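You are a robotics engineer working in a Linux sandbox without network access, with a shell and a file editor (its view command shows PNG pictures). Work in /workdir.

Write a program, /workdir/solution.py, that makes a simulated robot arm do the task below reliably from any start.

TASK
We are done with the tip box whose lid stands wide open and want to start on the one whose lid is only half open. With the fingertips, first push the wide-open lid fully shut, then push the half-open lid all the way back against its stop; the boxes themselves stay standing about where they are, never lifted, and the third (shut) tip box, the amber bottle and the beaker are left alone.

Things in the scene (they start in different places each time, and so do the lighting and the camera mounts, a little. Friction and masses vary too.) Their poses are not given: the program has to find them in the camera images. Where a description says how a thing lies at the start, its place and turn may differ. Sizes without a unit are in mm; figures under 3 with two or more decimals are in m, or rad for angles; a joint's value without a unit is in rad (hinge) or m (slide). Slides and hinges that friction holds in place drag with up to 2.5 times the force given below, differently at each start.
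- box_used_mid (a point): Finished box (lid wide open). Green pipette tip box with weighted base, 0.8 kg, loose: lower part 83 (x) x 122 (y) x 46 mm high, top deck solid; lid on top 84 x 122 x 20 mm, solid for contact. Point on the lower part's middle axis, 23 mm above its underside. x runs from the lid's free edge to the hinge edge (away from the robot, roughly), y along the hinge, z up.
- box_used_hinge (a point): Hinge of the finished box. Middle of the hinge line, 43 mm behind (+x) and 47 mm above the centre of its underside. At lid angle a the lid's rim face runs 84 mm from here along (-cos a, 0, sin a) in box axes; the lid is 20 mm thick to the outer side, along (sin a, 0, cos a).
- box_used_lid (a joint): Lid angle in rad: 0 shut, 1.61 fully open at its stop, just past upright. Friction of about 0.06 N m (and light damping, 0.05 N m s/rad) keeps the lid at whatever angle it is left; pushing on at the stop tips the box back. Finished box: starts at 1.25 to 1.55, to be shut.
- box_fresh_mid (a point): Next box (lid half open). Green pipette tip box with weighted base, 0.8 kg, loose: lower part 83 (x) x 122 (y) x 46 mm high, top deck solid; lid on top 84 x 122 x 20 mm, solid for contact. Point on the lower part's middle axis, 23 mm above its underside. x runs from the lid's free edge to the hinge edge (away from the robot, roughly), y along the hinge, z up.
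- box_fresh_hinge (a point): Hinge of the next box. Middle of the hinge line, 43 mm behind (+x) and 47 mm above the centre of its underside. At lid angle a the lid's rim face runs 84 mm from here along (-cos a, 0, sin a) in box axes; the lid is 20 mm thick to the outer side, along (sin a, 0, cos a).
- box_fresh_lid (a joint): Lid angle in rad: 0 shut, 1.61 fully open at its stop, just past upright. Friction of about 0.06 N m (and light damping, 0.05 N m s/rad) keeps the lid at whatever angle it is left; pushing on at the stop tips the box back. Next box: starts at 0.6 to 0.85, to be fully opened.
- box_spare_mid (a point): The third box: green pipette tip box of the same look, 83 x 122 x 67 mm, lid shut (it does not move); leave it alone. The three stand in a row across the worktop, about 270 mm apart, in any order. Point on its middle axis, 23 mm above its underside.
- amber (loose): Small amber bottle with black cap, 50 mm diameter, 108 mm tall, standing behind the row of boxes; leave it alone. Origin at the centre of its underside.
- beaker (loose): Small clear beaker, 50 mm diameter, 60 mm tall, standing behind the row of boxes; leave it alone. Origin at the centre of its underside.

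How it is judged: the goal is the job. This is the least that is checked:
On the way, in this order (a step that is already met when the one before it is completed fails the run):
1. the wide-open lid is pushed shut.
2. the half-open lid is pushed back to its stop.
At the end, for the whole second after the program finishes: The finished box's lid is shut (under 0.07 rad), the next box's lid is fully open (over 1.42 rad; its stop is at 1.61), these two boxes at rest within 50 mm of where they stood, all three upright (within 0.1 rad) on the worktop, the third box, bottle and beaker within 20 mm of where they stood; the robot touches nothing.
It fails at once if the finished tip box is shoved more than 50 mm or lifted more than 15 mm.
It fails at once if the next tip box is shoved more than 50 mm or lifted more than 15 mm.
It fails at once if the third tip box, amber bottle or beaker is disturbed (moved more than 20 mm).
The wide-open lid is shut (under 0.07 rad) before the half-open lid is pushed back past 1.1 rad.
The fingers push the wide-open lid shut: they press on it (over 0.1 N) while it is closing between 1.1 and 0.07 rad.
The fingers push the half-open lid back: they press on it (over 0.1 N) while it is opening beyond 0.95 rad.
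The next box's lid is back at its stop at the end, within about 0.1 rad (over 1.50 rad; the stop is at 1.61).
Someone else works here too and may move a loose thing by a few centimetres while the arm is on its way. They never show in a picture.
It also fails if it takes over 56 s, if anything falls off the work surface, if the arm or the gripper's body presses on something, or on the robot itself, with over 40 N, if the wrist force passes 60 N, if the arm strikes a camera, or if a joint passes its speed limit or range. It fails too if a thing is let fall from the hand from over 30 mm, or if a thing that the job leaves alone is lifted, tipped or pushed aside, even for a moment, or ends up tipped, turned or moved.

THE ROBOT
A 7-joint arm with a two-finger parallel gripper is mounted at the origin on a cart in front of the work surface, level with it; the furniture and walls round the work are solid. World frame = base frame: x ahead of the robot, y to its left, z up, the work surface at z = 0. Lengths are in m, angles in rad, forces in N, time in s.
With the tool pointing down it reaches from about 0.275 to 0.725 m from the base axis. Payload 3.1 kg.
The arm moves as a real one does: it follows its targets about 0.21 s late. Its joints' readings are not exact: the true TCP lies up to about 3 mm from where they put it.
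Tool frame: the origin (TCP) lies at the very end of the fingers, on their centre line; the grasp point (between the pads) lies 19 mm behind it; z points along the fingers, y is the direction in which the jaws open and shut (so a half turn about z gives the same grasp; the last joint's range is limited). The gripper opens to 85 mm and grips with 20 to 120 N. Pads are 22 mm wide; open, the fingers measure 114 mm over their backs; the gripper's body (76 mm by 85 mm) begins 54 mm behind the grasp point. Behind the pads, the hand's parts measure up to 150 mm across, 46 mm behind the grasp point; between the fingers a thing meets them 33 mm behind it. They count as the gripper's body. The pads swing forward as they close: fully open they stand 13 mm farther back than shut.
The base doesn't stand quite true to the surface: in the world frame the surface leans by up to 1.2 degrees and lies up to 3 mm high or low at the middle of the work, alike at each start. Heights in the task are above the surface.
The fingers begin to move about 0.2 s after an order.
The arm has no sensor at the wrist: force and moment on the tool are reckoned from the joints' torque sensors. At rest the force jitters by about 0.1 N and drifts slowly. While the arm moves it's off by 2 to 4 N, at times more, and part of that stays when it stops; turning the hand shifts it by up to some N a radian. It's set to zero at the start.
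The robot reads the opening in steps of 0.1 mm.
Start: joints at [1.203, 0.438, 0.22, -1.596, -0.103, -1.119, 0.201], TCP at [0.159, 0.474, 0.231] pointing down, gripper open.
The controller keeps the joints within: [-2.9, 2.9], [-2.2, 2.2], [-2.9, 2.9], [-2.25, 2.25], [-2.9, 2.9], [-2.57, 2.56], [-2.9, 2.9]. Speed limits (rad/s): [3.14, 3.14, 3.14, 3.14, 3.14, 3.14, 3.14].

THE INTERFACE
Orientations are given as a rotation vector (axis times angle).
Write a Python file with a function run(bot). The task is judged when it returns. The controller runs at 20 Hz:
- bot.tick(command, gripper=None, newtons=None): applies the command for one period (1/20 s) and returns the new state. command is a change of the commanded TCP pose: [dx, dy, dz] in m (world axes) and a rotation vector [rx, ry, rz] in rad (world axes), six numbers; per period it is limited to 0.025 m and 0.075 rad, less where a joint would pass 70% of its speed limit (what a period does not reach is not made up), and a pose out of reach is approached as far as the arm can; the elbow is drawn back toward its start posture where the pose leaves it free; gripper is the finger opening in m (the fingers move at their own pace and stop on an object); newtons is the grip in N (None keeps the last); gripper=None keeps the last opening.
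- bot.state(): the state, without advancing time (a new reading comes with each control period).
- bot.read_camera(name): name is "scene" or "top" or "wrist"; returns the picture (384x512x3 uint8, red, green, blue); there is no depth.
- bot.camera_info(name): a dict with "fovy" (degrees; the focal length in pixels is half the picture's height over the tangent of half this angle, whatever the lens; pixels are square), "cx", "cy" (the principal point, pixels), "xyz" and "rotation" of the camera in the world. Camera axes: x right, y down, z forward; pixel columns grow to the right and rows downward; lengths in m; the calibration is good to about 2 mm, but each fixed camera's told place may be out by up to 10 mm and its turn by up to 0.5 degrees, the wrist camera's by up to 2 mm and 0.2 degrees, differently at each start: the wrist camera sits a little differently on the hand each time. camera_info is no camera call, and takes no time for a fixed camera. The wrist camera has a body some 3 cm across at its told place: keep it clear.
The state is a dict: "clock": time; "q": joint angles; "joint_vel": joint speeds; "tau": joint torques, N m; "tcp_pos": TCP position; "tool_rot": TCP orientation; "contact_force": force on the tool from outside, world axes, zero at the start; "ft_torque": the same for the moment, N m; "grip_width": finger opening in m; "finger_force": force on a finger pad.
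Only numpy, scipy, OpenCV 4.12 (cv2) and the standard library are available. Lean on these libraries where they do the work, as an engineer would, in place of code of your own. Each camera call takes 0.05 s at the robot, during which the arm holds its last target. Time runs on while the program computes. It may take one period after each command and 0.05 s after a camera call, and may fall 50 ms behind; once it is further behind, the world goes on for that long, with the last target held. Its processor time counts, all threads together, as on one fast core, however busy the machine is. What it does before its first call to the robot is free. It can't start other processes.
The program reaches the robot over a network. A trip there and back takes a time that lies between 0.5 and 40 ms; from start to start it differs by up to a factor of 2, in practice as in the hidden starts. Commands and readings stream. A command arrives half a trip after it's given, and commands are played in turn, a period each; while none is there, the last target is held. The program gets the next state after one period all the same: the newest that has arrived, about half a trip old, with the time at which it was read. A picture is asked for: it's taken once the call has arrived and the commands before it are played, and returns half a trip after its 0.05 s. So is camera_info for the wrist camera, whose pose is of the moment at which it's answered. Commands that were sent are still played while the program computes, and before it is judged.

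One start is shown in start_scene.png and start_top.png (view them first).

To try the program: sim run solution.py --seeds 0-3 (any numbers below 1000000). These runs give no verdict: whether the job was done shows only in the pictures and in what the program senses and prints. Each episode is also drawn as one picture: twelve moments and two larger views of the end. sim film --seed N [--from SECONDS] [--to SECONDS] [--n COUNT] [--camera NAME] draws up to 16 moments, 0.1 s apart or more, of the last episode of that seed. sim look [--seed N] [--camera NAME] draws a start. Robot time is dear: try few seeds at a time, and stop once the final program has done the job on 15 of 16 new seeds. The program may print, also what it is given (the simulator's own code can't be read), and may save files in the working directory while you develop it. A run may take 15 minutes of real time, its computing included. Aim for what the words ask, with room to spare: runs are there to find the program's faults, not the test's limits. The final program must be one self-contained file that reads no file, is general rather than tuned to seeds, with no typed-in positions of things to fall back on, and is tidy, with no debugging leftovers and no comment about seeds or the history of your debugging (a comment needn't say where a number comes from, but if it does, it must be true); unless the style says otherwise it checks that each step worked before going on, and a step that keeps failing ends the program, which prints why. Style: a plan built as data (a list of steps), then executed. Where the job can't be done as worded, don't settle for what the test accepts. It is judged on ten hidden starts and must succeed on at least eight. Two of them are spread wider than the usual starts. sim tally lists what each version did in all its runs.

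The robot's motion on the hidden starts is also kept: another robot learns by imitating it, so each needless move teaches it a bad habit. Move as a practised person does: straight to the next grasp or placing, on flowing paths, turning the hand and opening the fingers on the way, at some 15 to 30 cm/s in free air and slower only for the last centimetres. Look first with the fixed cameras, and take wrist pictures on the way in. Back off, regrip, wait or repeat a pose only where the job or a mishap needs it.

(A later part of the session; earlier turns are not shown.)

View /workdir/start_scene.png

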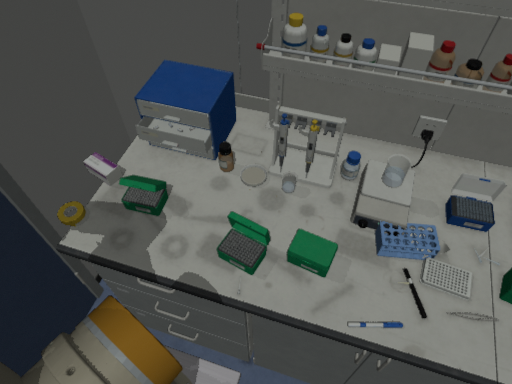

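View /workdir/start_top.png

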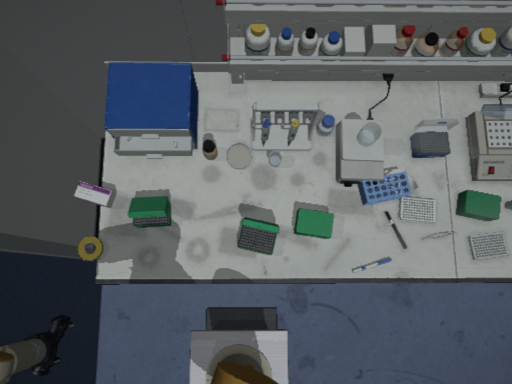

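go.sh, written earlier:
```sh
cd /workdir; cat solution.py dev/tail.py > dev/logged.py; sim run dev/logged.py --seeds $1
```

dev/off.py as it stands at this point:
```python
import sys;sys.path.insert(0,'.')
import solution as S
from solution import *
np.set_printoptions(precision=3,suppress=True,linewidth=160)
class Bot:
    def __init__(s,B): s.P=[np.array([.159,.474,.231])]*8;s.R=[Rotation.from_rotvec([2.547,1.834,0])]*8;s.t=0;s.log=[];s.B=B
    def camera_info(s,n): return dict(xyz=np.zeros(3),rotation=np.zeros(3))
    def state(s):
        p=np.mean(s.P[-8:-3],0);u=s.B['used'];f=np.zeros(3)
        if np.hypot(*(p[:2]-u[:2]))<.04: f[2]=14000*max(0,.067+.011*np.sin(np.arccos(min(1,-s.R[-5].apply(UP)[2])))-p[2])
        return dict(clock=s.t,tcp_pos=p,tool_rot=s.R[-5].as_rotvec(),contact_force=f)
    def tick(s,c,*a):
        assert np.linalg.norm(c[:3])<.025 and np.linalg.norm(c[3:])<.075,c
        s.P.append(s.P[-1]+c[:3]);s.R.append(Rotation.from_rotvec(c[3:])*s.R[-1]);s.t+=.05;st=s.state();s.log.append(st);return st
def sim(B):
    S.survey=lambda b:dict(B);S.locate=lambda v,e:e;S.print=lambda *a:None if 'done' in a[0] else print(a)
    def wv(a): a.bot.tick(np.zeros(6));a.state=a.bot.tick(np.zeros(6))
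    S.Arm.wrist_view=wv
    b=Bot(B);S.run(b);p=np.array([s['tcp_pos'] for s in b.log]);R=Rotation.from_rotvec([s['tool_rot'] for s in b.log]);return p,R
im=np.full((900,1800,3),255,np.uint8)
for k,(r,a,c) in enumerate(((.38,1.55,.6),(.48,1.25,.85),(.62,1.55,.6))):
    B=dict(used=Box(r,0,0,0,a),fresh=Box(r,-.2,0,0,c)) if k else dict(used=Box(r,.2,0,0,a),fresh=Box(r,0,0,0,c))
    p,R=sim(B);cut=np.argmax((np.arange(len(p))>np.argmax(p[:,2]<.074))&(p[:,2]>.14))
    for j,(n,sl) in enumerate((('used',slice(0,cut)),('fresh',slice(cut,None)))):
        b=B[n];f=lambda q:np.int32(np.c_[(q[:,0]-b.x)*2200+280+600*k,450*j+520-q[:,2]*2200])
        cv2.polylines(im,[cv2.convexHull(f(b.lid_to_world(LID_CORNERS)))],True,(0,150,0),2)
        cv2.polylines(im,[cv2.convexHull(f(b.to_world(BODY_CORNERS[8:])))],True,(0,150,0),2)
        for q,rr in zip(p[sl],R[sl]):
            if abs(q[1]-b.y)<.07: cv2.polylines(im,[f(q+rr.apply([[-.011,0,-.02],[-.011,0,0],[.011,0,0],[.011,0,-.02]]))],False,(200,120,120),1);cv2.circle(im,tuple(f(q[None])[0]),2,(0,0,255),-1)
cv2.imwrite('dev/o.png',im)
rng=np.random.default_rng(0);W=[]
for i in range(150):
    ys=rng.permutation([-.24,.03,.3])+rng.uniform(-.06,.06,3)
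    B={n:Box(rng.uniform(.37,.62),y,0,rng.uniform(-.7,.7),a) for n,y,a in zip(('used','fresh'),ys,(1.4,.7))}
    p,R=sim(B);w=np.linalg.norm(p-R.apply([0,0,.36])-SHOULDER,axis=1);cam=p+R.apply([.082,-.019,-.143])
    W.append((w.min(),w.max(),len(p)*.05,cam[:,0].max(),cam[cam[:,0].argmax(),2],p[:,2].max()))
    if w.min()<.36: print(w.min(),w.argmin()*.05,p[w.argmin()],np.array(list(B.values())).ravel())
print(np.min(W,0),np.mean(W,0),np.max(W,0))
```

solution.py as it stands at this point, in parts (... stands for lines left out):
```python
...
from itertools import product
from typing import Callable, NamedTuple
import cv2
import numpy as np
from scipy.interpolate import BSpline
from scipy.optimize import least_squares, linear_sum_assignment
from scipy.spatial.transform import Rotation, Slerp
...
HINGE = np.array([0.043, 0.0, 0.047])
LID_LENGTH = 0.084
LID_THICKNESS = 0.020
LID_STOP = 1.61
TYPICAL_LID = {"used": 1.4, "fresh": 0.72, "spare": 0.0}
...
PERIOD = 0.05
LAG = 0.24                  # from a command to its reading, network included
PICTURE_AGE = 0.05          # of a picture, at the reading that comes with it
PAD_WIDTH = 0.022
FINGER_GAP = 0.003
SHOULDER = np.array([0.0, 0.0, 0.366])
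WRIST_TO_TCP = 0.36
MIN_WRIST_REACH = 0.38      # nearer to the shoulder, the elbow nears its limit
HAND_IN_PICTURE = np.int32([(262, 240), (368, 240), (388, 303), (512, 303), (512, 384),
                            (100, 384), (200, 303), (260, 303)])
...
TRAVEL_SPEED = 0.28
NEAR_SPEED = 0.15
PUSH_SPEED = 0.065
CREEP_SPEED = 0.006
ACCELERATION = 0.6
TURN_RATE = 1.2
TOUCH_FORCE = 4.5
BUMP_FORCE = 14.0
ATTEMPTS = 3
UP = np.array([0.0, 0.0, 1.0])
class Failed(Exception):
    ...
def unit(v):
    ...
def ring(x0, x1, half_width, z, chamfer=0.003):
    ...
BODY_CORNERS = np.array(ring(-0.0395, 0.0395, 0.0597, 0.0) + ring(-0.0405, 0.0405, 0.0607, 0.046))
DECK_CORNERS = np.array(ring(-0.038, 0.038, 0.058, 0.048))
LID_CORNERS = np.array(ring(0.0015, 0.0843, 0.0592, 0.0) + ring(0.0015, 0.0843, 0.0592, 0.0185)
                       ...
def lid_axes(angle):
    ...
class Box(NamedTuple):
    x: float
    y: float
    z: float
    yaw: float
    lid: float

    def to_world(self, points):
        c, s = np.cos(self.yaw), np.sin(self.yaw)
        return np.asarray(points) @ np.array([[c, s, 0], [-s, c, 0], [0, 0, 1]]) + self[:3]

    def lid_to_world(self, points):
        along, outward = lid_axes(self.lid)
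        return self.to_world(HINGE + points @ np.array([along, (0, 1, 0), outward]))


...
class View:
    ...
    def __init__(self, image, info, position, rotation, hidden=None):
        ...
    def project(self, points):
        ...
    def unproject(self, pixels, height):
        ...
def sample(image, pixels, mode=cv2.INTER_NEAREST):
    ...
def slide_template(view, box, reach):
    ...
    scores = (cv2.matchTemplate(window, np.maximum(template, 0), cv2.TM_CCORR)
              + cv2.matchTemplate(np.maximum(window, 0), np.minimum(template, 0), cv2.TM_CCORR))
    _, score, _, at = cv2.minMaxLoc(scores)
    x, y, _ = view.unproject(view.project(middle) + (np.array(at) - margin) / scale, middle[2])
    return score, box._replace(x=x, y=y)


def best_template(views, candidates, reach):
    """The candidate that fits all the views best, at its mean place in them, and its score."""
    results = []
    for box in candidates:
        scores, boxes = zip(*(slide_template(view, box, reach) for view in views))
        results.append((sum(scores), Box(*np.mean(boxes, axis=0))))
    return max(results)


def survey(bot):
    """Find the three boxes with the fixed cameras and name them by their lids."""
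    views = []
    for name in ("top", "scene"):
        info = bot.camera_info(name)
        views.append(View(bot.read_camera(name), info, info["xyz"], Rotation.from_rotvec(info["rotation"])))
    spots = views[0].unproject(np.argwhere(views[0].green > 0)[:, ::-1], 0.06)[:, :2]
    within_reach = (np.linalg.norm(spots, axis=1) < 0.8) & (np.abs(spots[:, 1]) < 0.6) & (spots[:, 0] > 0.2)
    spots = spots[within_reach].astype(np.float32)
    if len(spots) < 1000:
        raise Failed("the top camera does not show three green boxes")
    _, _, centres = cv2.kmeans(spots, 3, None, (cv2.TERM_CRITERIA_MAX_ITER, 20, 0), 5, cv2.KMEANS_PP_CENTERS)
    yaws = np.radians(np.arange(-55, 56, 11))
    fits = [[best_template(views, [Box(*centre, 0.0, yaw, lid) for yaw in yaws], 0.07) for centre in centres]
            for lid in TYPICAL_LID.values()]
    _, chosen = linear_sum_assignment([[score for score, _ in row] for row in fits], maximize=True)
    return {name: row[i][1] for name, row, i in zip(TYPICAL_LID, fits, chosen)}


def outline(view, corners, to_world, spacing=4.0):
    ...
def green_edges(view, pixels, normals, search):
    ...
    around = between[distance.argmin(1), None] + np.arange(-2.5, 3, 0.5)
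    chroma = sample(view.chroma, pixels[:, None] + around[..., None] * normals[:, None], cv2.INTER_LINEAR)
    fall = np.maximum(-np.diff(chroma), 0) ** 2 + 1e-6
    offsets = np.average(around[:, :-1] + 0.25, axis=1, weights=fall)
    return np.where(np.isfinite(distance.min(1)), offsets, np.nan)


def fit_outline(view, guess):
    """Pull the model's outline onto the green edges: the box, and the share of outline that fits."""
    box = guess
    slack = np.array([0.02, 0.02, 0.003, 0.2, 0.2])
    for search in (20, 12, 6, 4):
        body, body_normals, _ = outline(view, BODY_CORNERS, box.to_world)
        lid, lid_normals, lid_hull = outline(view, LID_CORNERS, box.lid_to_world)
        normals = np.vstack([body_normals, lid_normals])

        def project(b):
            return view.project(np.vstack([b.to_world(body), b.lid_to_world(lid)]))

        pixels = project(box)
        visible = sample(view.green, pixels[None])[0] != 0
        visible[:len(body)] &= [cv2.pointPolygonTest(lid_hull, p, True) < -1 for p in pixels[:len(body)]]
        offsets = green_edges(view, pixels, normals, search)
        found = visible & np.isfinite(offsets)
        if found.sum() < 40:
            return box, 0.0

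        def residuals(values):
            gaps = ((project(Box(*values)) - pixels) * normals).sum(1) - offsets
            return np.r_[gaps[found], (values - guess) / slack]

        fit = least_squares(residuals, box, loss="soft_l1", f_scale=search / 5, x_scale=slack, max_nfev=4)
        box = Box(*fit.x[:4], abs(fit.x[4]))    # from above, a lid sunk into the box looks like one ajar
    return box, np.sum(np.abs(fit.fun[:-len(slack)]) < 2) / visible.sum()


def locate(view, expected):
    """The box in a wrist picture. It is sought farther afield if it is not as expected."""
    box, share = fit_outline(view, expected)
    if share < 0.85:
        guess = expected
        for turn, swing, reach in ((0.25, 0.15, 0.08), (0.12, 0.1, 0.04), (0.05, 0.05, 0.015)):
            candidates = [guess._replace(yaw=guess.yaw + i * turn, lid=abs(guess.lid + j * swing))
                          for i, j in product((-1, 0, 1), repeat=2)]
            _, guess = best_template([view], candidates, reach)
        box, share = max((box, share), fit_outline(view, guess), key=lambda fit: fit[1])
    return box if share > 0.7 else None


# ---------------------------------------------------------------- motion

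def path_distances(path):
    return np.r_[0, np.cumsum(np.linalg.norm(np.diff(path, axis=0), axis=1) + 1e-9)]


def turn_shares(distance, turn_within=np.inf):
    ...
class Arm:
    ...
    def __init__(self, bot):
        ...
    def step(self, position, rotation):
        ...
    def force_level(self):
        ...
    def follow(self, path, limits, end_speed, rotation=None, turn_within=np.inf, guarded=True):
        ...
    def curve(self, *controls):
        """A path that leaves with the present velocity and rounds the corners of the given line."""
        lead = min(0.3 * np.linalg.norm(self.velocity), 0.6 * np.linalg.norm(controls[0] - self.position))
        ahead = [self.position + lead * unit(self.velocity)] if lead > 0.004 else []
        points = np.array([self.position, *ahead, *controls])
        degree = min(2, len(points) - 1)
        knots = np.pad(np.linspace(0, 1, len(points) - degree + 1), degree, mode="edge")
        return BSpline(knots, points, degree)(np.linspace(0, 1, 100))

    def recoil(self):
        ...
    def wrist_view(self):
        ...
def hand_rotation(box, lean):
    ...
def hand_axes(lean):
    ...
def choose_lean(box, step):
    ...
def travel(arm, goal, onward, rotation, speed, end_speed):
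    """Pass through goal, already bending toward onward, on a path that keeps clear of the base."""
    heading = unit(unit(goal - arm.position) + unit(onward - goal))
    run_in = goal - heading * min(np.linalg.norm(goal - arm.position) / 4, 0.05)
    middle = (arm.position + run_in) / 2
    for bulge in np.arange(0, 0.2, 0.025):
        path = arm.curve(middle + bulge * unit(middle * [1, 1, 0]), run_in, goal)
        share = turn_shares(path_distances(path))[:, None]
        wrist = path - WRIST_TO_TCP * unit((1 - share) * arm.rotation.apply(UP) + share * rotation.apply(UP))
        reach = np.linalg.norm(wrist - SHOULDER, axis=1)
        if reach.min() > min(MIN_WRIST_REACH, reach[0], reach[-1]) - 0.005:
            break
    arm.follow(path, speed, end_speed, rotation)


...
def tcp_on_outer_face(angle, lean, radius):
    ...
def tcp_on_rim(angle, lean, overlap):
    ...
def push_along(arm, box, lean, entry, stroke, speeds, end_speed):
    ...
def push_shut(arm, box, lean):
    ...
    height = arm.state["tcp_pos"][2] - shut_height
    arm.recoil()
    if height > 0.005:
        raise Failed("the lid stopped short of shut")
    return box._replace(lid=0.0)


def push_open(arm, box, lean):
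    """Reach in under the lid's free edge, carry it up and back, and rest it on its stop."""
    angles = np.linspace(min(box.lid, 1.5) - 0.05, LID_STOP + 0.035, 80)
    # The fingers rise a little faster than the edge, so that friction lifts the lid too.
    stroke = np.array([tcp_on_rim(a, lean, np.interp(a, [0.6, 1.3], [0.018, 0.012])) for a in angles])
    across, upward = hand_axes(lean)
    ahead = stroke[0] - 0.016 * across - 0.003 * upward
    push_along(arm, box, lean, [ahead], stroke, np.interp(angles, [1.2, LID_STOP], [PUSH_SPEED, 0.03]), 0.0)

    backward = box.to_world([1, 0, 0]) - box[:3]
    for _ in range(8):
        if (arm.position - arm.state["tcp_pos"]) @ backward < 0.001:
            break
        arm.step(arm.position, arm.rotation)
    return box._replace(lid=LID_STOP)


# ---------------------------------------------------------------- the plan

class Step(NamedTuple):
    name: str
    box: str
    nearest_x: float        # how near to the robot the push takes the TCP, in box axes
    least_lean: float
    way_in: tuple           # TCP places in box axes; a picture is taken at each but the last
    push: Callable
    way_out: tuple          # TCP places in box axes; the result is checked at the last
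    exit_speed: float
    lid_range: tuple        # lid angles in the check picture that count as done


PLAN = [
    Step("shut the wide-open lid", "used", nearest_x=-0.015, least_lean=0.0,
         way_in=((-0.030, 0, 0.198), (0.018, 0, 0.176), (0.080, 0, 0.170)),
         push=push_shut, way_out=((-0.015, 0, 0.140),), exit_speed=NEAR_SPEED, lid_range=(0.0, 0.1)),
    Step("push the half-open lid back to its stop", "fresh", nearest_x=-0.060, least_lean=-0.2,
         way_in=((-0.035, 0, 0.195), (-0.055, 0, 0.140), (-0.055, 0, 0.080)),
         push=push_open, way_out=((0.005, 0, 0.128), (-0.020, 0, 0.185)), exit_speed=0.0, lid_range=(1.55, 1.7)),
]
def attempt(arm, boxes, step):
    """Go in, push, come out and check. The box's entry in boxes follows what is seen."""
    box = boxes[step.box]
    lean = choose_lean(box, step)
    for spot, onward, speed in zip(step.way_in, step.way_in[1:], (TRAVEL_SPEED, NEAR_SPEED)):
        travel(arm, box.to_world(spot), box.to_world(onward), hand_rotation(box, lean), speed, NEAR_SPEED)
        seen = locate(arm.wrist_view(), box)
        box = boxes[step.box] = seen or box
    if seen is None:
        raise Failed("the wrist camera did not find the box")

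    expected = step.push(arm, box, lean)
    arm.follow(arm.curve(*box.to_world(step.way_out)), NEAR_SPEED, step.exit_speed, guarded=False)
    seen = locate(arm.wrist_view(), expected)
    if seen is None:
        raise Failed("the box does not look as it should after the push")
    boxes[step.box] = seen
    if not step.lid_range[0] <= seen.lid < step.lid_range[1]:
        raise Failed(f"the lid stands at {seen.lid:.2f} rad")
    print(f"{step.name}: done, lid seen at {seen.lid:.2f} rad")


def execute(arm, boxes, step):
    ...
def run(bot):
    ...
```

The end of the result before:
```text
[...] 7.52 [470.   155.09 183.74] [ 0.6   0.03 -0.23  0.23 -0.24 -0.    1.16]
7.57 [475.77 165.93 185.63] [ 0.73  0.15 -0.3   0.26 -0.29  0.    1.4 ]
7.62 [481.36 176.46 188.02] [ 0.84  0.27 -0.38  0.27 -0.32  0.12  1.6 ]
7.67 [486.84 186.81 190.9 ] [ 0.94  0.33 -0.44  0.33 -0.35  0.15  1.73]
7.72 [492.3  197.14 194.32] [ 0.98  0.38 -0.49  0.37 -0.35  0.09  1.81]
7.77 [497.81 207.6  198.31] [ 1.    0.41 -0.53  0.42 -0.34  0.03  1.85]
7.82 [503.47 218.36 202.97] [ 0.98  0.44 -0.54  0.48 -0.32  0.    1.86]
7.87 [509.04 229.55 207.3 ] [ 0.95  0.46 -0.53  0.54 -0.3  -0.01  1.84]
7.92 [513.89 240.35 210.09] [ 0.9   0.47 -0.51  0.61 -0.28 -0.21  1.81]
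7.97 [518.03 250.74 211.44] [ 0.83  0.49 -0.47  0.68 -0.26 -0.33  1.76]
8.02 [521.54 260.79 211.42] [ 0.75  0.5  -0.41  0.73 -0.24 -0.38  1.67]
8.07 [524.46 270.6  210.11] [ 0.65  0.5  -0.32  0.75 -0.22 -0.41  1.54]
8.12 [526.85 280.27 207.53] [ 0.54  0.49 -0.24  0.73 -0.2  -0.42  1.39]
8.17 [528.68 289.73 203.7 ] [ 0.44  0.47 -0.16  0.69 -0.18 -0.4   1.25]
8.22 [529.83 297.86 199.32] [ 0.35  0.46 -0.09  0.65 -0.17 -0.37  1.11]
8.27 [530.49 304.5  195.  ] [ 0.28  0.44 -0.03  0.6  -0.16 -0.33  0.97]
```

```bash
cd /workdir; python3 - <<'E'
s=open('solution.py').read()
def rep(a,b):
    global s
    assert s.count(a)==1,a
    s=s.replace(a,b)
a=s.index("    middle = (arm.position + run_in) / 2\n");b=s.index("        wrist = path - WRIST")
s=s[:a]+'''    direct = arm.curve(run_in, goal)
    share = turn_shares(path_distances(direct))[:, None]
    outward = unit(direct * [1, 1, 0]) * np.sin(np.linspace(0, np.pi, len(direct)))[:, None] ** 2
    for bulge in np.arange(0, 0.15, 0.01):
        path = direct + bulge * outward
'''+s[b:]
rep("reach[0], reach[-1]) - 0.005","reach[0], reach[-1]) - 0.01")
rep("min(np.linalg.norm(goal - arm.position) / 4, 0.05)","min(np.linalg.norm(goal - arm.position) / 3, 0.05)")
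rep("0.6 * np.linalg.norm(controls[0] - self.position))","np.linalg.norm(controls[0] - self.position) / 2)")
# first look a little to the side the hand comes from
rep('''    for spot, onward, speed in zip(step.way_in, step.way_in[1:], (TRAVEL_SPEED, NEAR_SPEED)):
        travel(arm, box.to_world(spot), box.to_world(onward), hand_rotation(box, lean), speed, NEAR_SPEED)
''','''    spots = np.array(step.way_in)
    spots[0, 1] = 0.035 * unit(box.from_world(arm.position))[1]     # cut the corner on the way in
    for spot, onward, speed in zip(spots, spots[1:], (TRAVEL_SPEED, NEAR_SPEED)):
        travel(arm, box.to_world(spot), box.to_world(onward), hand_rotation(box, lean), speed, NEAR_SPEED)
''')
rep('''    def to_world(self, points):
        c, s = np.cos(self.yaw), np.sin(self.yaw)
        return np.asarray(points) @ np.array([[c, s, 0], [-s, c, 0], [0, 0, 1]]) + self[:3]
''','''    def axes(self):
        c, s = np.cos(self.yaw), np.sin(self.yaw)
        return np.array([[c, s, 0], [-s, c, 0], [0, 0, 1]])

    def to_world(self, points):
        return np.asarray(points) @ self.axes() + self[:3]

    def from_world(self, points):
        return (points - self[:3]) @ self.axes().T
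''')
rep('''    return {name: row[i][1] for name, row, i in zip(TYPICAL_LID, fits, chosen)}
''','''    return {name: best_template(views, variants(row[i][1], 0.065, 0.09), 0.025)[1]
            for name, row, i in zip(TYPICAL_LID, fits, chosen)}
''')
rep('''            candidates = [guess._replace(yaw=guess.yaw + i * turn, lid=abs(guess.lid + j * swing))
                          for i, j in product((-1, 0, 1), repeat=2)]
            _, guess = best_template([view], candidates, reach)
''','''            _, guess = best_template([view], variants(guess, turn, swing), reach)
''')
rep('''def best_template(''','''def variants(box, turn, swing):
    """The box, and its likes with the body turned and the lid swung either way."""
    return [box._replace(yaw=box.yaw + i * turn, lid=abs(box.lid + j * swing))
            for i, j in product((-1, 0, 1), repeat=2)]


def best_template(''')
rep("def fit_outline(view, guess):","def fit_outline(view, guess, slack=(0.02, 0.02, 0.003, 0.2, 0.2)):")
rep("    slack = np.array([0.02, 0.02, 0.003, 0.2, 0.2])\n","")
a=s.index("def push_open");b=s.index("    for _ in range(8):")
s=s[:a]+'''def push_open(arm, box, lean):
    """Reach in under the lid's free edge, carry it up and back, and rest it on its stop."""
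    def on_rim(angles):
        # The fingers rise a little faster than the edge, so that friction lifts the lid too.
        return np.array([tcp_on_rim(a, lean, np.interp(a, [0.6, 1.3], [0.018, 0.012])) for a in angles])

    def speeds(angles):
        return np.interp(angles, [1.2, LID_STOP], [PUSH_SPEED, 0.03])

    angles = np.linspace(min(box.lid, 1.4) - 0.05, 1.48, 70)
    stroke = on_rim(angles)
    across, upward = hand_axes(lean)
    ahead = stroke[0] - 0.016 * across - 0.003 * upward
    push_along(arm, box, lean, [ahead], stroke, speeds(angles), speeds(angles[-1]))

    # The stop is too gentle to feel, so a picture shows how far the lid trails the fingers.
    view = arm.wrist_view()
    tcp = box.from_world(view.position - arm.rotation.apply(arm.lens_offset))
    guess = box._replace(lid=max(box.lid, np.interp(tcp[0], stroke[:, 0], angles)))
    seen, share = fit_outline(view, guess, slack=(1e-5, 1e-5, 1e-5, 1e-4, 0.2))
    trail = np.clip(tcp[0] - on_rim([seen.lid])[0, 0], -0.003, 0.008) if share > 0.4 else 0.002

    angles = np.linspace(angles[-1], LID_STOP + 0.025, 20)
    stroke = on_rim(angles) + np.linspace(0, trail, len(angles))[:, None] * [1, 0, 0]
    arm.follow(box.to_world(stroke), speeds(angles), 0.0)
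'''+s[b:]
rep("@ backward < 0.001","@ box.axes()[0] < 0.001")
rep("((-0.035, 0, 0.195), (-0.055, 0, 0.140)","((-0.035, 0, 0.188), (-0.055, 0, 0.140)")
rep("((-0.015, 0, 0.140),)","((-0.015, 0, 0.130),)")
open('solution.py','w').write(s)
t=open('dev/tail.py').read()
t=t.replace("def survey(bot)","""_fo=fit_outline
def fit_outline(v,g,**k):
    r=_fo(v,g,**k)
    if k:
        f=_fo(v,g);print('   mid: model %.3f seen %.3f share %.2f'%(g.lid,r[0].lid,r[1]),'free',((np.array(f[0])-g)*1e3).round(1),'%.2f'%f[1])
        _L['mid']=dict(pos=v.position,axes=v.axes,focal=v.focal,centre=v.centre,e=tuple(g),b=tuple(r[0]),im=_L['pics'][-1][1])
    return r
def survey(bot)""")
open('dev/tail.py','w').write(t)
E
sed -i 's/S.locate=lambda v,e:e;/S.locate=lambda v,e:e;S.fit_outline=lambda v,g,**k:(g,1);/; s/a.state=a.bot.tick(np.zeros(6))/a.state=a.bot.tick(np.zeros(6));return type("V",(),dict(position=a.state["tcp_pos"]+a.rotation.apply(a.lens_offset)))/' dev/off.py; python3 dev/off.py && sh dev/go.sh 2-5
```

```text
0.3583730819933609 2.1 [0.391 0.07  0.216] [ 0.552 -0.247  0.    -0.308  1.4    0.418  0.041  0.     0.508  0.7  ]
0.35846941234670804 2.15 [0.403 0.069 0.215] [ 0.5   -0.217  0.    -0.052  1.4    0.442  0.31   0.    -0.379  0.7  ]
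0.35627090146012325 2.0500000000000003 [0.345 0.063 0.216] [ 0.406 -0.278  0.    -0.681  1.4    0.478  0.006  0.     0.367  0.7  ]
0.35992489570326985 2.1 [0.389 0.072 0.215] [ 0.475 -0.22   0.    -0.17   1.4    0.4    0.241  0.    -0.102  0.7  ]
0.3546056095370443 2.1 [0.38  0.065 0.217] [ 0.536 -0.296  0.    -0.392  1.4    0.514  0.248  0.     0.414  0.7  ]
0.34970818733200576 2.15 [0.371 0.051 0.215] [ 0.461 -0.248  0.    -0.583  1.4    0.534  0.006  0.     0.303  0.7  ]
0.35276000045879996 2.0500000000000003 [0.344 0.065 0.216] [ 0.427 -0.252  0.    -0.654  1.4    0.415  0.068  0.     0.382  0.7  ]
0.3597162199986855 2.0 [0.332 0.073 0.216] [ 0.387 -0.268  0.    -0.642  1.4    0.508 -0.024  0.    -0.443  0.7  ]
[ 0.35   0.549 11.45   0.504  0.253  0.231] [ 0.386  0.565 13.004  0.619  0.292  0.231] [ 0.467  0.661 14.9    0.721  0.304  0.231]
seed 2: ran (14.21 s, 0.38 s of it while the program computed)
  peaks (forces smoothed over 0.04 s; joint_speed as a share of its limit): {'wrist_N': 12.83, 'joint_speed': 0.3}
  printed:
    {'used': [0.498, 0.285, 0.576], 'fresh': [0.59, -0.13, -0.703], 'spare': [0.506, -0.283, 0.192]}
     t=1.99 look [ 0.4978  0.2675 -0.0056  0.601   1.3674] d mm [ -0. -18.  -6.  25.  57.]
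     t=2.63 look [ 0.4971  0.2714 -0.0002  0.5992  1.3488] d mm [ -1.   4.   5.  -2. -19.]
     t=5.87 recoil, tip height over model shut lid mm 1.0
     t=6.42 look [0.4964 0.271  0.0001 0.5997 0.0054] d mm [-1. -0.  0.  1.  5.]
    shut the wide-open lid: done, lid seen at 0.01 rad
     t=8.15 look [ 0.5869 -0.139  -0.0064 -0.6654  0.6298] d mm [-3. -9. -6. 37. -0.]
     t=8.83 look [ 0.5878 -0.1376 -0.0042 -0.6672  0.6248] d mm [ 1.  1.  2. -2. -5.]
       mid: model 1.335 seen 1.293 share 0.88 free [  0.3   0.1   1.1   0.9 -43.2] 0.90
     t=12.65 look [ 0.5886 -0.1379 -0.0021 -0.667   1.594 ] d mm [  1.  -0.   2.   0. -16.]
    push the half-open lid back to its stop: done, lid seen at 1.59 rad
     min q4 -1.98 max|q7| 0.83
     log 497_285
seed 3: ran (18.4 s, 0.31 s of it while the program computed)
  peaks (forces smoothed over 0.04 s; joint_speed as a share of its limit): {'wrist_N': 14.21, 'joint_speed': 0.29}
  printed:
    {'used': [0.506, 0.033, 0.384], 'fresh': [0.561, -0.198, -0.192], 'spare': [0.461, 0.27, 0.257]}
     t=2.65 look [ 0.508   0.0328 -0.0002  0.3817  1.419 ] d mm [ 2. -0. -0. -2. 19.]
     t=3.24 look [ 0.5069  0.0321 -0.001   0.3775  1.4371] d mm [-1. -1. -1. -4. 18.]
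     t=6.73 recoil, tip height over model shut lid mm 0.1
     t=7.28 look [0.5067 0.0326 0.0007 0.3743 0.0056] d mm [-0.  1.  2. -3.  6.]
    shut the wide-open lid: done, lid seen at 0.01 rad
     t=8.38 look [ 0.5563 -0.1989 -0.0043 -0.2265  0.7968] d mm [ -4.  -1.  -4. -34.  77.]
     t=9.03 look [ 0.5571 -0.1961 -0.0029 -0.2258  0.7972] d mm [1. 3. 1. 1. 0.]
       mid: model 1.346 seen 1.343 share 0.94 free [-0.4  0.1  0.5  0.8  2.9] 0.96
     t=12.57 look None d mm None
    push the half-open lid back to its stop: the box does not look as it should after the push
     t=13.42 look None d mm None
     t=13.92 look None d mm None
    push the half-open lid back to its stop: the wrist camera did not find the box
     t=15.32 look None d mm None
     t=15.91 look None d mm None
    push the half-open lid back to its stop: the wrist camera did not find the box
    Stopped: could not push the half-open lid back to its stop in 3 attempts
     min q4 -2.06 max|q7| 0.46
     log 505_32
seed 4: ran (12.69 s, 0.47 s of it while the program computed)
  peaks (forces smoothed over 0.04 s; joint_speed as a share of its limit): {'wrist_N': 17.01, 'joint_speed': 0.28}
  printed:
    {'used': [0.469, -0.034, 0.0], 'fresh': [0.572, 0.255, -0.192], 'spare': [0.443, -0.248, 0.257]}
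     t=2.73 look [ 0.4777 -0.0414 -0.0046  0.0116  1.3278] d mm [ 9. -7. -5. 12. 18.]
     t=3.36 look [ 0.4775 -0.0405 -0.003   0.0095  1.325 ] d mm [-0.  1.  2. -2. -3.]
     t=6.43 recoil, tip height over model shut lid mm 2.0
     t=6.98 look None d mm None
    shut the wide-open lid: the box does not look as it should after the push
     t=8.06 look None d mm None
     t=8.73 look None d mm None
    shut the wide-open lid: the wrist camera did not find the box
     t=9.91 look None d mm None
     t=10.59 look None d mm None
    shut the wide-open lid: the wrist camera did not find the box
    Stopped: could not shut the wide-open lid in 3 attempts
     min q4 -2.05 max|q7| 0.29
     log 469_-34
seed 5: ran (18.42 s, 0.48 s of it while the program computed)
  peaks (forces smoothed over 0.04 s; joint_speed as a share of its limit): {'wrist_N': 17.96, 'joint_speed': 0.41}
  printed:
    {'used': [0.45, -0.303, -0.384], 'fresh': [0.576, 0.175, -0.449], 'spare': [0.481, -0.012, 0.0]}
     t=3.81 look [ 0.4499 -0.3075 -0.0045 -0.3736  1.5497] d mm [ 0. -4. -4. 10. 60.]
     t=4.46 look None d mm None
    shut the wide-open lid: the wrist camera did not find the box
     t=5.66 look [ 0.4501 -0.3075 -0.0034 -0.3802  1.5307] d mm [  0.   0.   1.  -7. -19.]
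     t=6.36 look [ 0.4507 -0.3071 -0.0028 -0.3787  1.5334] d mm [1. 0. 1. 1. 3.]
     t=10.21 recoil, tip height over model shut lid mm -0.5
     t=10.76 look [ 0.4491 -0.3071 -0.0033 -0.3831  0.011 ] d mm [-2. -0. -0. -4. 11.]
    shut the wide-open lid: done, lid seen at 0.01 rad
     t=12.81 look [ 0.5772  0.1713 -0.0007 -0.445   0.8354] d mm [ 1. -3. -1.  4. 25.]
     t=13.40 look [ 0.5763  0.1706 -0.0015 -0.4443  0.8361] d mm [-1. -1. -1.  1.  1.]
       mid: model 1.351 seen 1.350 share 0.84 free [ 0.6  0.7  1.2 -1.1 -3.1] 0.95
     t=16.84 look [ 0.5778  0.1711  0.0001 -0.4447  1.5943] d mm [  2.   0.   2.  -0. -16.]
    push the half-open lid back to its stop: done, lid seen at 1.59 rad
     min q4 -2.10 max|q7| 1.26
     log 449_-303
seed 2 drawn, picture: /workdir/pics/film_11_2.png
seed 3 drawn, picture: /workdir/pics/film_11_3.png
seed 4 drawn, picture: /workdir/pics/film_11_4.png
seed 5 drawn, picture: /workdir/pics/film_11_5.png
4 run
```

```bash
cd /workdir; cat > dev/lk.py <<'E'
import sys,pickle;sys.path.insert(0,'.')
from solution import *
np.set_printoptions(precision=4,suppress=True,linewidth=160)
def mkview(l):
    return View(l['im'],dict(fovy=np.degrees(2*np.arctan(192/l['focal'])),cx=l['centre'][0],cy=l['centre'][1]),l['pos'],Rotation.from_matrix(l['axes']),HAND_IN_PICTURE)
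def show(l,b,k=1.3):
    v=mkview(l);im=cv2.resize(l['im'],None,fx=k,fy=k)
    for p in (b.to_world(BODY_CORNERS),b.lid_to_world(LID_CORNERS)): cv2.polylines(im,[np.int32(((cv2.convexHull(np.float32(v.project(p)))+.5)*k-.5)*16)],True,(255,0,255),1,cv2.LINE_AA,4)
    return np.hstack([im,cv2.resize(np.dstack([np.uint8(v.green*127+127)]*3),im.shape[1::-1])]) if len(sys.argv)<6 else im
if __name__=='__main__':
    o=[]
    for a in sys.argv[1:]:
        n,k=a.split(':');L=pickle.load(open(f'data/r_{n}.pkl','rb'));l=L['mid'] if k=='m' else L['looks'][int(k)]
        b,sh=fit_outline(mkview(l),Box(*l['e']));print(a,np.array(l['e']),np.array(b),sh);o.append(show(l,b))
    if len(sys.argv)>=6: o+=[o[0]*0]*2;o=[np.hstack(o[i:i+3]) for i in range(0,len(o)-2,3)]
    cv2.imwrite('dev/o.png',np.vstack(o)[...,::-1])
E
python3 dev/lk.py 505_32:5 469_-34:2 469_-34:3 449_-303:1
```

View /workdir/dev/o.png

```text
505_32:5 [ 0.5571 -0.1961 -0.0029 -0.2258  1.61  ] [ 0.5533 -0.1949 -0.0031 -0.2269  1.6555] 0.6965174129353234
469_-34:2 [ 0.4775 -0.0405 -0.003   0.0095  0.    ] [ 0.479  -0.0402 -0.0017  0.0333  0.0198] 0.577639751552795
469_-34:3 [ 0.4775 -0.0405 -0.003   0.0095  1.325 ] [ 0.4765 -0.041   0.0069  0.0096  1.325 ] 0.3409090909090909
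449_-303:1 [ 0.4499 -0.3075 -0.0045 -0.3736  1.5497] [ 0.448  -0.3066 -0.0044 -0.38    1.5761] 0.6875
```

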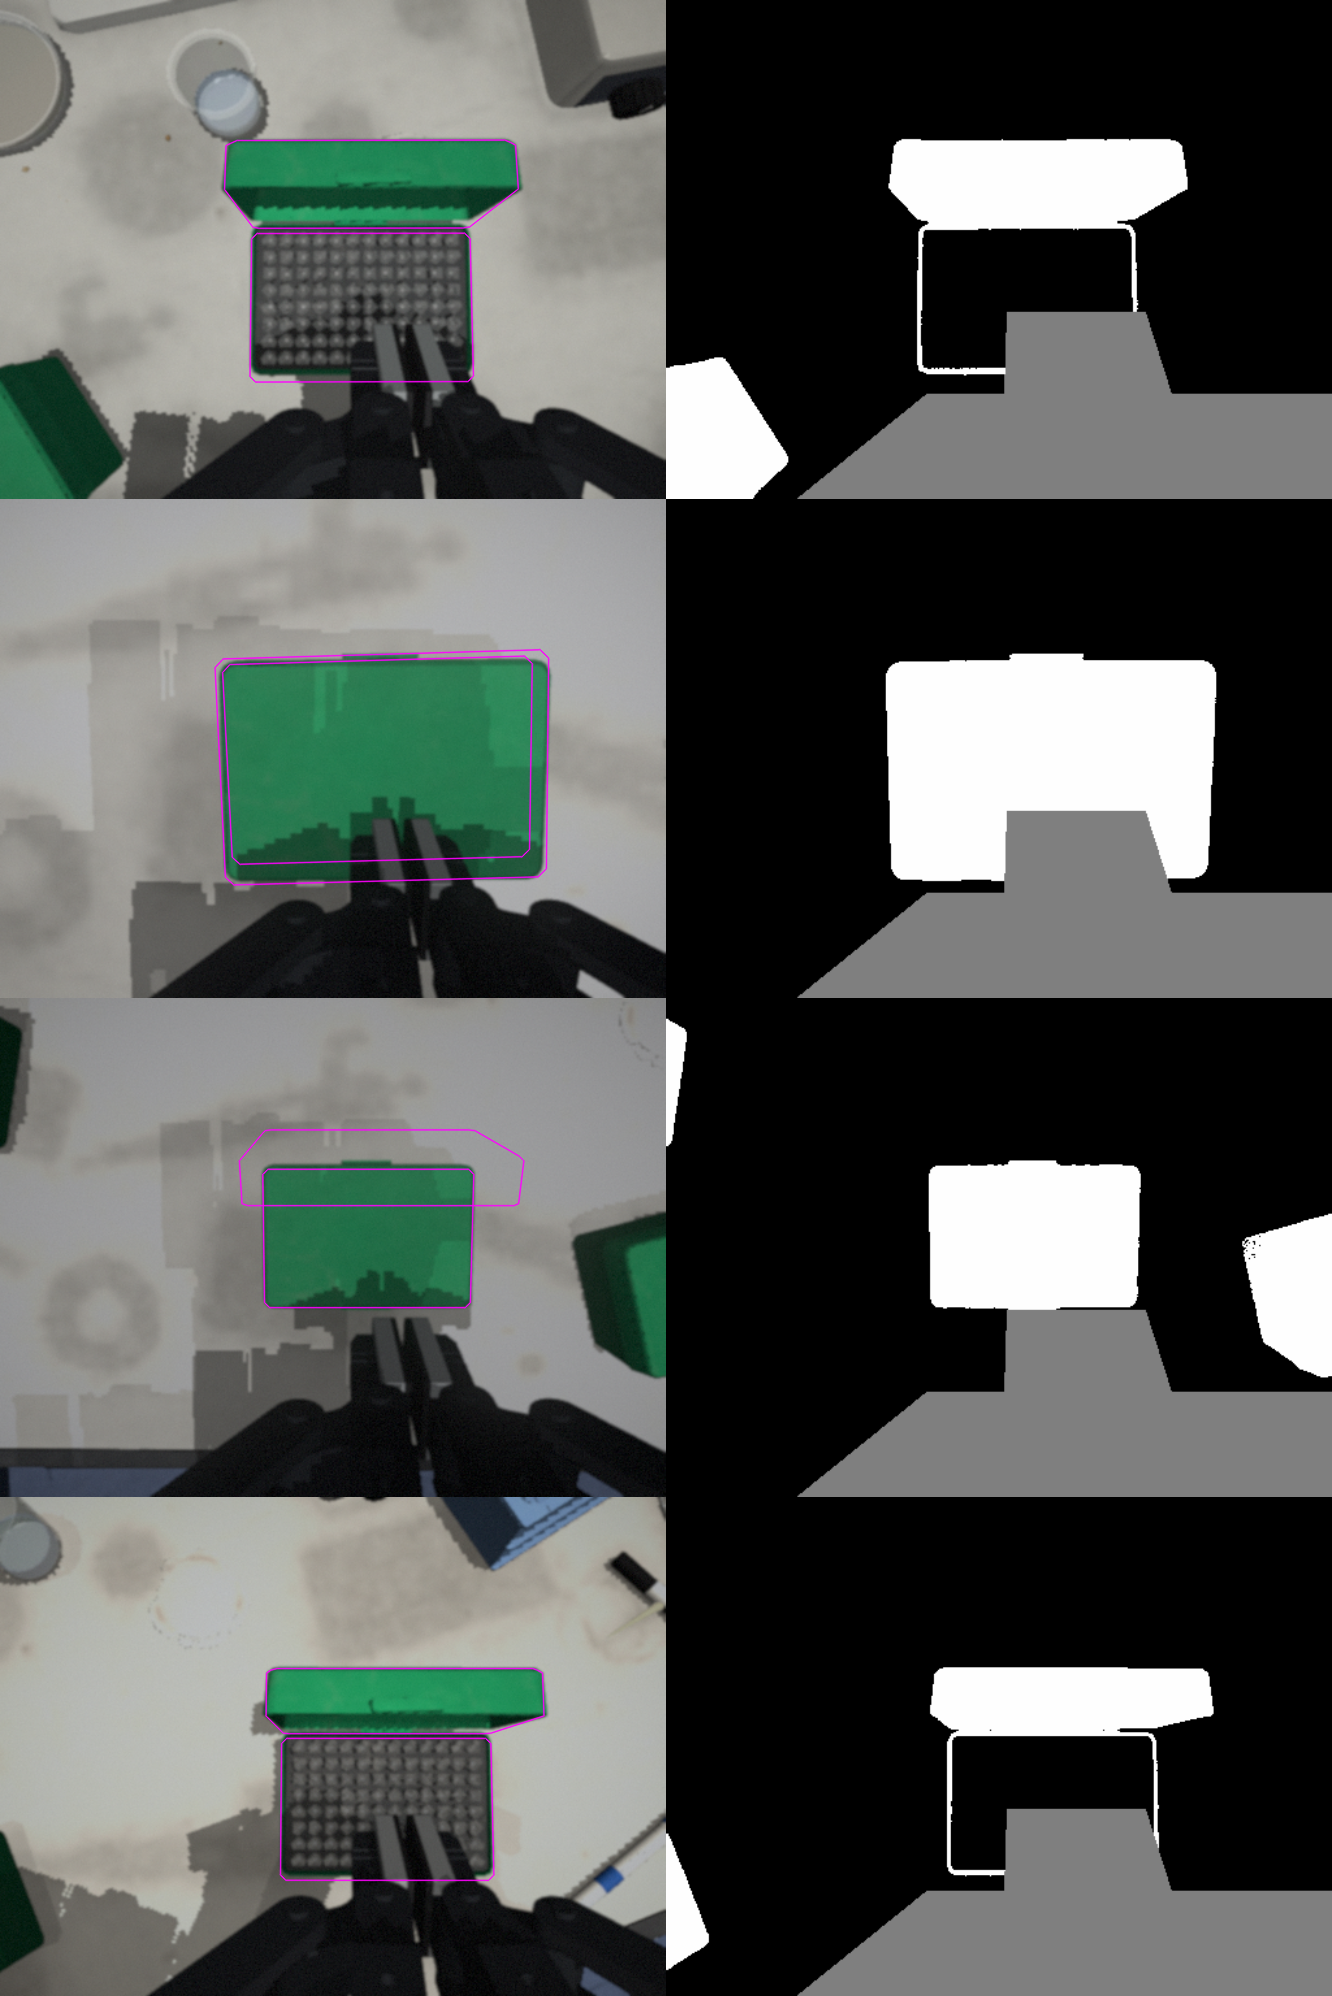

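```bash
cd /workdir; python3 - <<'E'
s=open('solution.py').read()
def rep(a,b):
    global s
    assert s.count(a)==1,a
    s=s.replace(a,b)
a=s.index("def fit_outline");b=s.index("# ---------------------------------------------------------------- motion")
s=s[:a]+'''def edge_gaps(view, box, search):
    """Pair the box's visible outline with green edges.

    Returns a function giving the gaps (pixels) for a box near this one, and the outline's point count.
    """
    body, body_normals, _ = outline(view, BODY_CORNERS, box.to_world)
    lid, lid_normals, lid_hull = outline(view, LID_CORNERS, box.lid_to_world)
    normals = np.vstack([body_normals, lid_normals])

    def project(b):
        return view.project(np.vstack([b.to_world(body), b.lid_to_world(lid)]))

    pixels = project(box)
    visible = sample(view.green, (pixels + 3 * normals)[None])[0] != 0
    visible[:len(body)] &= [cv2.pointPolygonTest(lid_hull, p, True) < -3 for p in pixels[:len(body)]]
    # Along the hinge, the edges of lid and body run into one another.
    visible &= np.linalg.norm(np.vstack([body - HINGE, lid])[:, ::2], axis=1) > 0.008
    offsets = green_edges(view, pixels, normals, search)
    found = visible & np.isfinite(offsets)
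    return lambda b: (((project(b) - pixels) * normals).sum(1) - offsets)[found], visible.sum()


def fit_outline(view, guess, slack=(0.02, 0.02, 0.002, 0.2, 0.1)):
    """Pull the model's outline onto the green edges: the box, and the share of outline that fits."""
    box = guess
    for search in (22, 14, 7, 4):
        gaps, count = edge_gaps(view, box, search)
        if len(gaps(box)) < 30:
            return box, 0.0

        def residuals(change):
            moved = Box(*(box + change * slack))
            return np.r_[gaps(moved), np.subtract(moved, guess) / slack]

        change = least_squares(residuals, np.zeros(5), loss="cauchy", f_scale=search / 4, max_nfev=5).x
        box = Box(*(box + change * slack))
        box = box._replace(lid=max(box.lid, 0.0))
    return box, np.sum(np.abs(gaps(box)) < 2.5) / count


def locate(view, expected):
    """The box in a wrist picture, or None. If it is not as expected, the search is widened."""
    box, share = fit_outline(view, expected)
    for lids in ([expected.lid], np.linspace(0, LID_STOP, 7)):
        if share > 0.8:
            break
        _, guess = best_template([view], [expected._replace(lid=lid) for lid in lids], 0.08)
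        for turn, swing, reach in ((0.25, 0.15, 0.05), (0.12, 0.1, 0.03), (0.05, 0.05, 0.015)):
            _, guess = best_template([view], variants(guess, turn, swing), reach)
        box, share = max((box, share), fit_outline(view, guess), key=lambda fit: fit[1])
    return box if share > 0.65 else None


'''+s[b:]
open('solution.py','w').write(s)
E
cat > dev/all.py <<'E'
from lk import *
import glob,time
for f in sorted(glob.glob('data/r_*.pkl')):
    L=pickle.load(open(f,'rb'));print(f)
    for k,l in enumerate(L['looks']):
        v=mkview(l);t=time.time();b=locate(v,Box(*l['e']));t=time.time()-t
        g,c=edge_gaps(v,b,4) if b else (None,1)
        print('  ',k,b and np.array(b),'first %.2f'%fit_outline(v,Box(*l['e']))[1],b and 'share %.2f n %d rms %.2f t %.3f'%(np.sum(abs(g(b))<2.5)/c,c,g(b).std(),t))
E
OMP_NUM_THREADS=1 python3 dev/all.py
```

```text
data/r_439_90.pkl
   0 [ 0.4435  0.0875 -0.0005  0.482   1.2746] first 0.99 share 0.99 n 176 rms 0.42 t 0.019
   1 [ 0.4438  0.0865 -0.0006  0.4786  1.2753] first 0.99 share 0.99 n 153 rms 0.49 t 0.018
   2 [0.445  0.0869 0.0009 0.4837 0.0043] first 0.99 share 0.99 n 94 rms 0.49 t 0.018
   3 [ 0.5564  0.2894 -0.0005 -0.4461  0.8238] first 0.99 share 0.99 n 137 rms 0.66 t 0.019
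   4 [ 0.5562  0.2887  0.0003 -0.4451  0.8247] first 0.99 share 0.99 n 162 rms 0.67 t 0.017
   5 [ 0.5567  0.2882  0.0002 -0.4544  1.5904] first 0.98 share 0.98 n 130 rms 0.47 t 0.016
data/r_449_-303.pkl
   0 [ 0.4501 -0.3076 -0.0048 -0.3823  1.5492] first 1.00 share 1.00 n 115 rms 0.56 t 0.017
   1 [ 0.4504 -0.3074 -0.0033 -0.3811  1.5404] first 0.98 share 0.98 n 123 rms 0.51 t 0.017
   2 [ 0.4495 -0.3072 -0.004  -0.3824  1.54  ] first 0.99 share 0.99 n 107 rms 0.51 t 0.016
   3 [ 0.4502 -0.3068 -0.0033 -0.3809  1.5429] first 0.99 share 0.99 n 122 rms 0.53 t 0.018
   4 [ 0.4491 -0.3071 -0.0032 -0.383   0.0108] first 0.99 share 0.99 n 128 rms 0.37 t 0.019
   5 [ 0.5772  0.1713 -0.0008 -0.4446  0.8376] first 1.00 share 1.00 n 156 rms 0.72 t 0.017
   6 [ 0.5763  0.1706 -0.0016 -0.4442  0.837 ] first 0.99 share 0.99 n 181 rms 0.63 t 0.018
   7 [ 0.5772  0.1714 -0.0005 -0.4456  1.606 ] first 0.98 share 0.98 n 132 rms 0.53 t 0.018
data/r_469_-34.pkl
   0 [ 0.4776 -0.041  -0.0039  0.0107  1.3273] first 0.99 share 0.98 n 170 rms 0.81 t 0.018
   1 [ 0.4775 -0.0404 -0.0029  0.0098  1.3251] first 0.99 share 0.99 n 152 rms 0.40 t 0.017
   2 [ 0.4775 -0.0405 -0.0022  0.0063  0.    ] first 0.78 share 0.78 n 157 rms 1.04 t 0.108
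   3 [ 0.476  -0.0407 -0.0064  0.0133  0.0643] first 0.33 share 0.77 n 97 rms 1.47 t 0.066
   4 [ 0.4774 -0.0407 -0.003   0.0089  0.    ] first 0.24 share 0.89 n 103 rms 1.52 t 0.066
   5 [ 0.4771 -0.0403 -0.004   0.0084  0.    ] first 0.18 share 0.85 n 95 rms 1.33 t 0.107
   6 [ 0.479  -0.0407 -0.0044  0.0051  0.    ] first 0.22 share 0.89 n 103 rms 1.17 t 0.061
data/r_497_283.pkl
   0 [ 0.4976  0.2719 -0.0004  0.6014  1.3496] first 0.81 share 0.81 n 165 rms 0.28 t 0.017
   1 [ 0.497   0.2715 -0.0002  0.5989  1.3495] first 0.97 share 0.97 n 146 rms 0.35 t 0.015
   2 [0.4965 0.2711 0.0003 0.5999 0.0037] first 0.98 share 0.98 n 126 rms 0.54 t 0.017
   3 [ 0.5873 -0.1373 -0.005  -0.6665  0.6341] first 0.98 share 0.99 n 143 rms 0.63 t 0.017
   4 [ 0.588  -0.1376 -0.0044 -0.6668  0.6275] first 0.93 share 0.93 n 178 rms 0.72 t 0.017
   5 [ 0.5879 -0.1375 -0.0029 -0.6676  1.5962] first 0.98 share 0.98 n 132 rms 0.37 t 0.016
data/r_497_285.pkl
   0 [ 0.4978  0.2674 -0.0059  0.6009  1.3685] first 0.99 share 0.99 n 145 rms 0.42 t 0.018
   1 [ 0.4971  0.2714 -0.0003  0.5995  1.3489] first 0.97 share 0.97 n 152 rms 0.35 t 0.016
   2 [0.4964 0.271  0.0001 0.5994 0.0057] first 0.99 share 0.99 n 128 rms 0.40 t 0.018
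   3 [ 0.5868 -0.1393 -0.0069 -0.666   0.6314] first 0.88 share 0.87 n 164 rms 0.77 t 0.018
   4 [ 0.5878 -0.1376 -0.0043 -0.6671  0.6268] first 0.92 share 0.92 n 153 rms 0.81 t 0.016
   5 [ 0.588  -0.1374 -0.0029 -0.6677  1.6078] first 0.98 share 0.98 n 133 rms 0.36 t 0.014
data/r_505_32.pkl
   0 [ 0.5077  0.0309 -0.0049  0.3817  1.4465] first 0.98 share 0.98 n 132 rms 0.67 t 0.016
   1 [ 0.5069  0.0321 -0.001   0.3776  1.4371] first 0.97 share 0.97 n 154 rms 0.31 t 0.015
   2 [0.5066 0.0325 0.0008 0.3758 0.    ] first 0.96 share 0.93 n 136 rms 0.96 t 0.016
   3 [ 0.5563 -0.1991 -0.0047 -0.2271  0.7977] first 0.90 share 0.90 n 155 rms 0.78 t 0.015
   4 [ 0.5571 -0.1961 -0.003  -0.2256  0.7987] first 0.97 share 0.98 n 158 rms 0.74 t 0.016
   5 [ 0.5573 -0.1957 -0.0027 -0.2272  1.5982] first 1.00 share 1.00 n 128 rms 0.43 t 0.015
   6 [ 0.5563 -0.1961 -0.0035 -0.2272  1.5974] first 0.37 share 1.00 n 113 rms 0.36 t 0.107
   7 [ 0.5567 -0.1959 -0.0029 -0.2284  1.5996] first 0.35 share 1.00 n 146 rms 0.40 t 0.111
   8 [ 0.5559 -0.1949 -0.0041 -0.228   1.603 ] first 0.36 share 1.00 n 121 rms 0.32 t 0.115
   9 [ 0.5572 -0.1959 -0.0021 -0.2275  1.6008] first 0.35 share 1.00 n 150 rms 0.42 t 0.118
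data/r_512_104.pkl
   0 [ 0.5131  0.0956 -0.0004  0.0392  1.4857] first 1.00 share 1.00 n 141 rms 0.33 t 0.016
   1 [0.5129 0.0961 0.0001 0.0418 1.4852] first 0.77 share 0.76 n 157 rms 1.33 t 0.116
   2 [0.5117 0.096  0.0007 0.0413 0.0016] first 0.99 share 0.99 n 123 rms 0.74 t 0.019
   3 [ 0.4199 -0.1938 -0.0011  0.0812  0.6947] first 1.00 share 1.00 n 123 rms 0.64 t 0.016
   4 [ 0.4212 -0.1934 -0.0027  0.0814  0.6946] first 0.92 share 0.92 n 194 rms 0.49 t 0.018
   5 [ 0.4212 -0.193  -0.001   0.0808  1.6108] first 0.99 share 0.99 n 219 rms 0.61 t 0.017
```

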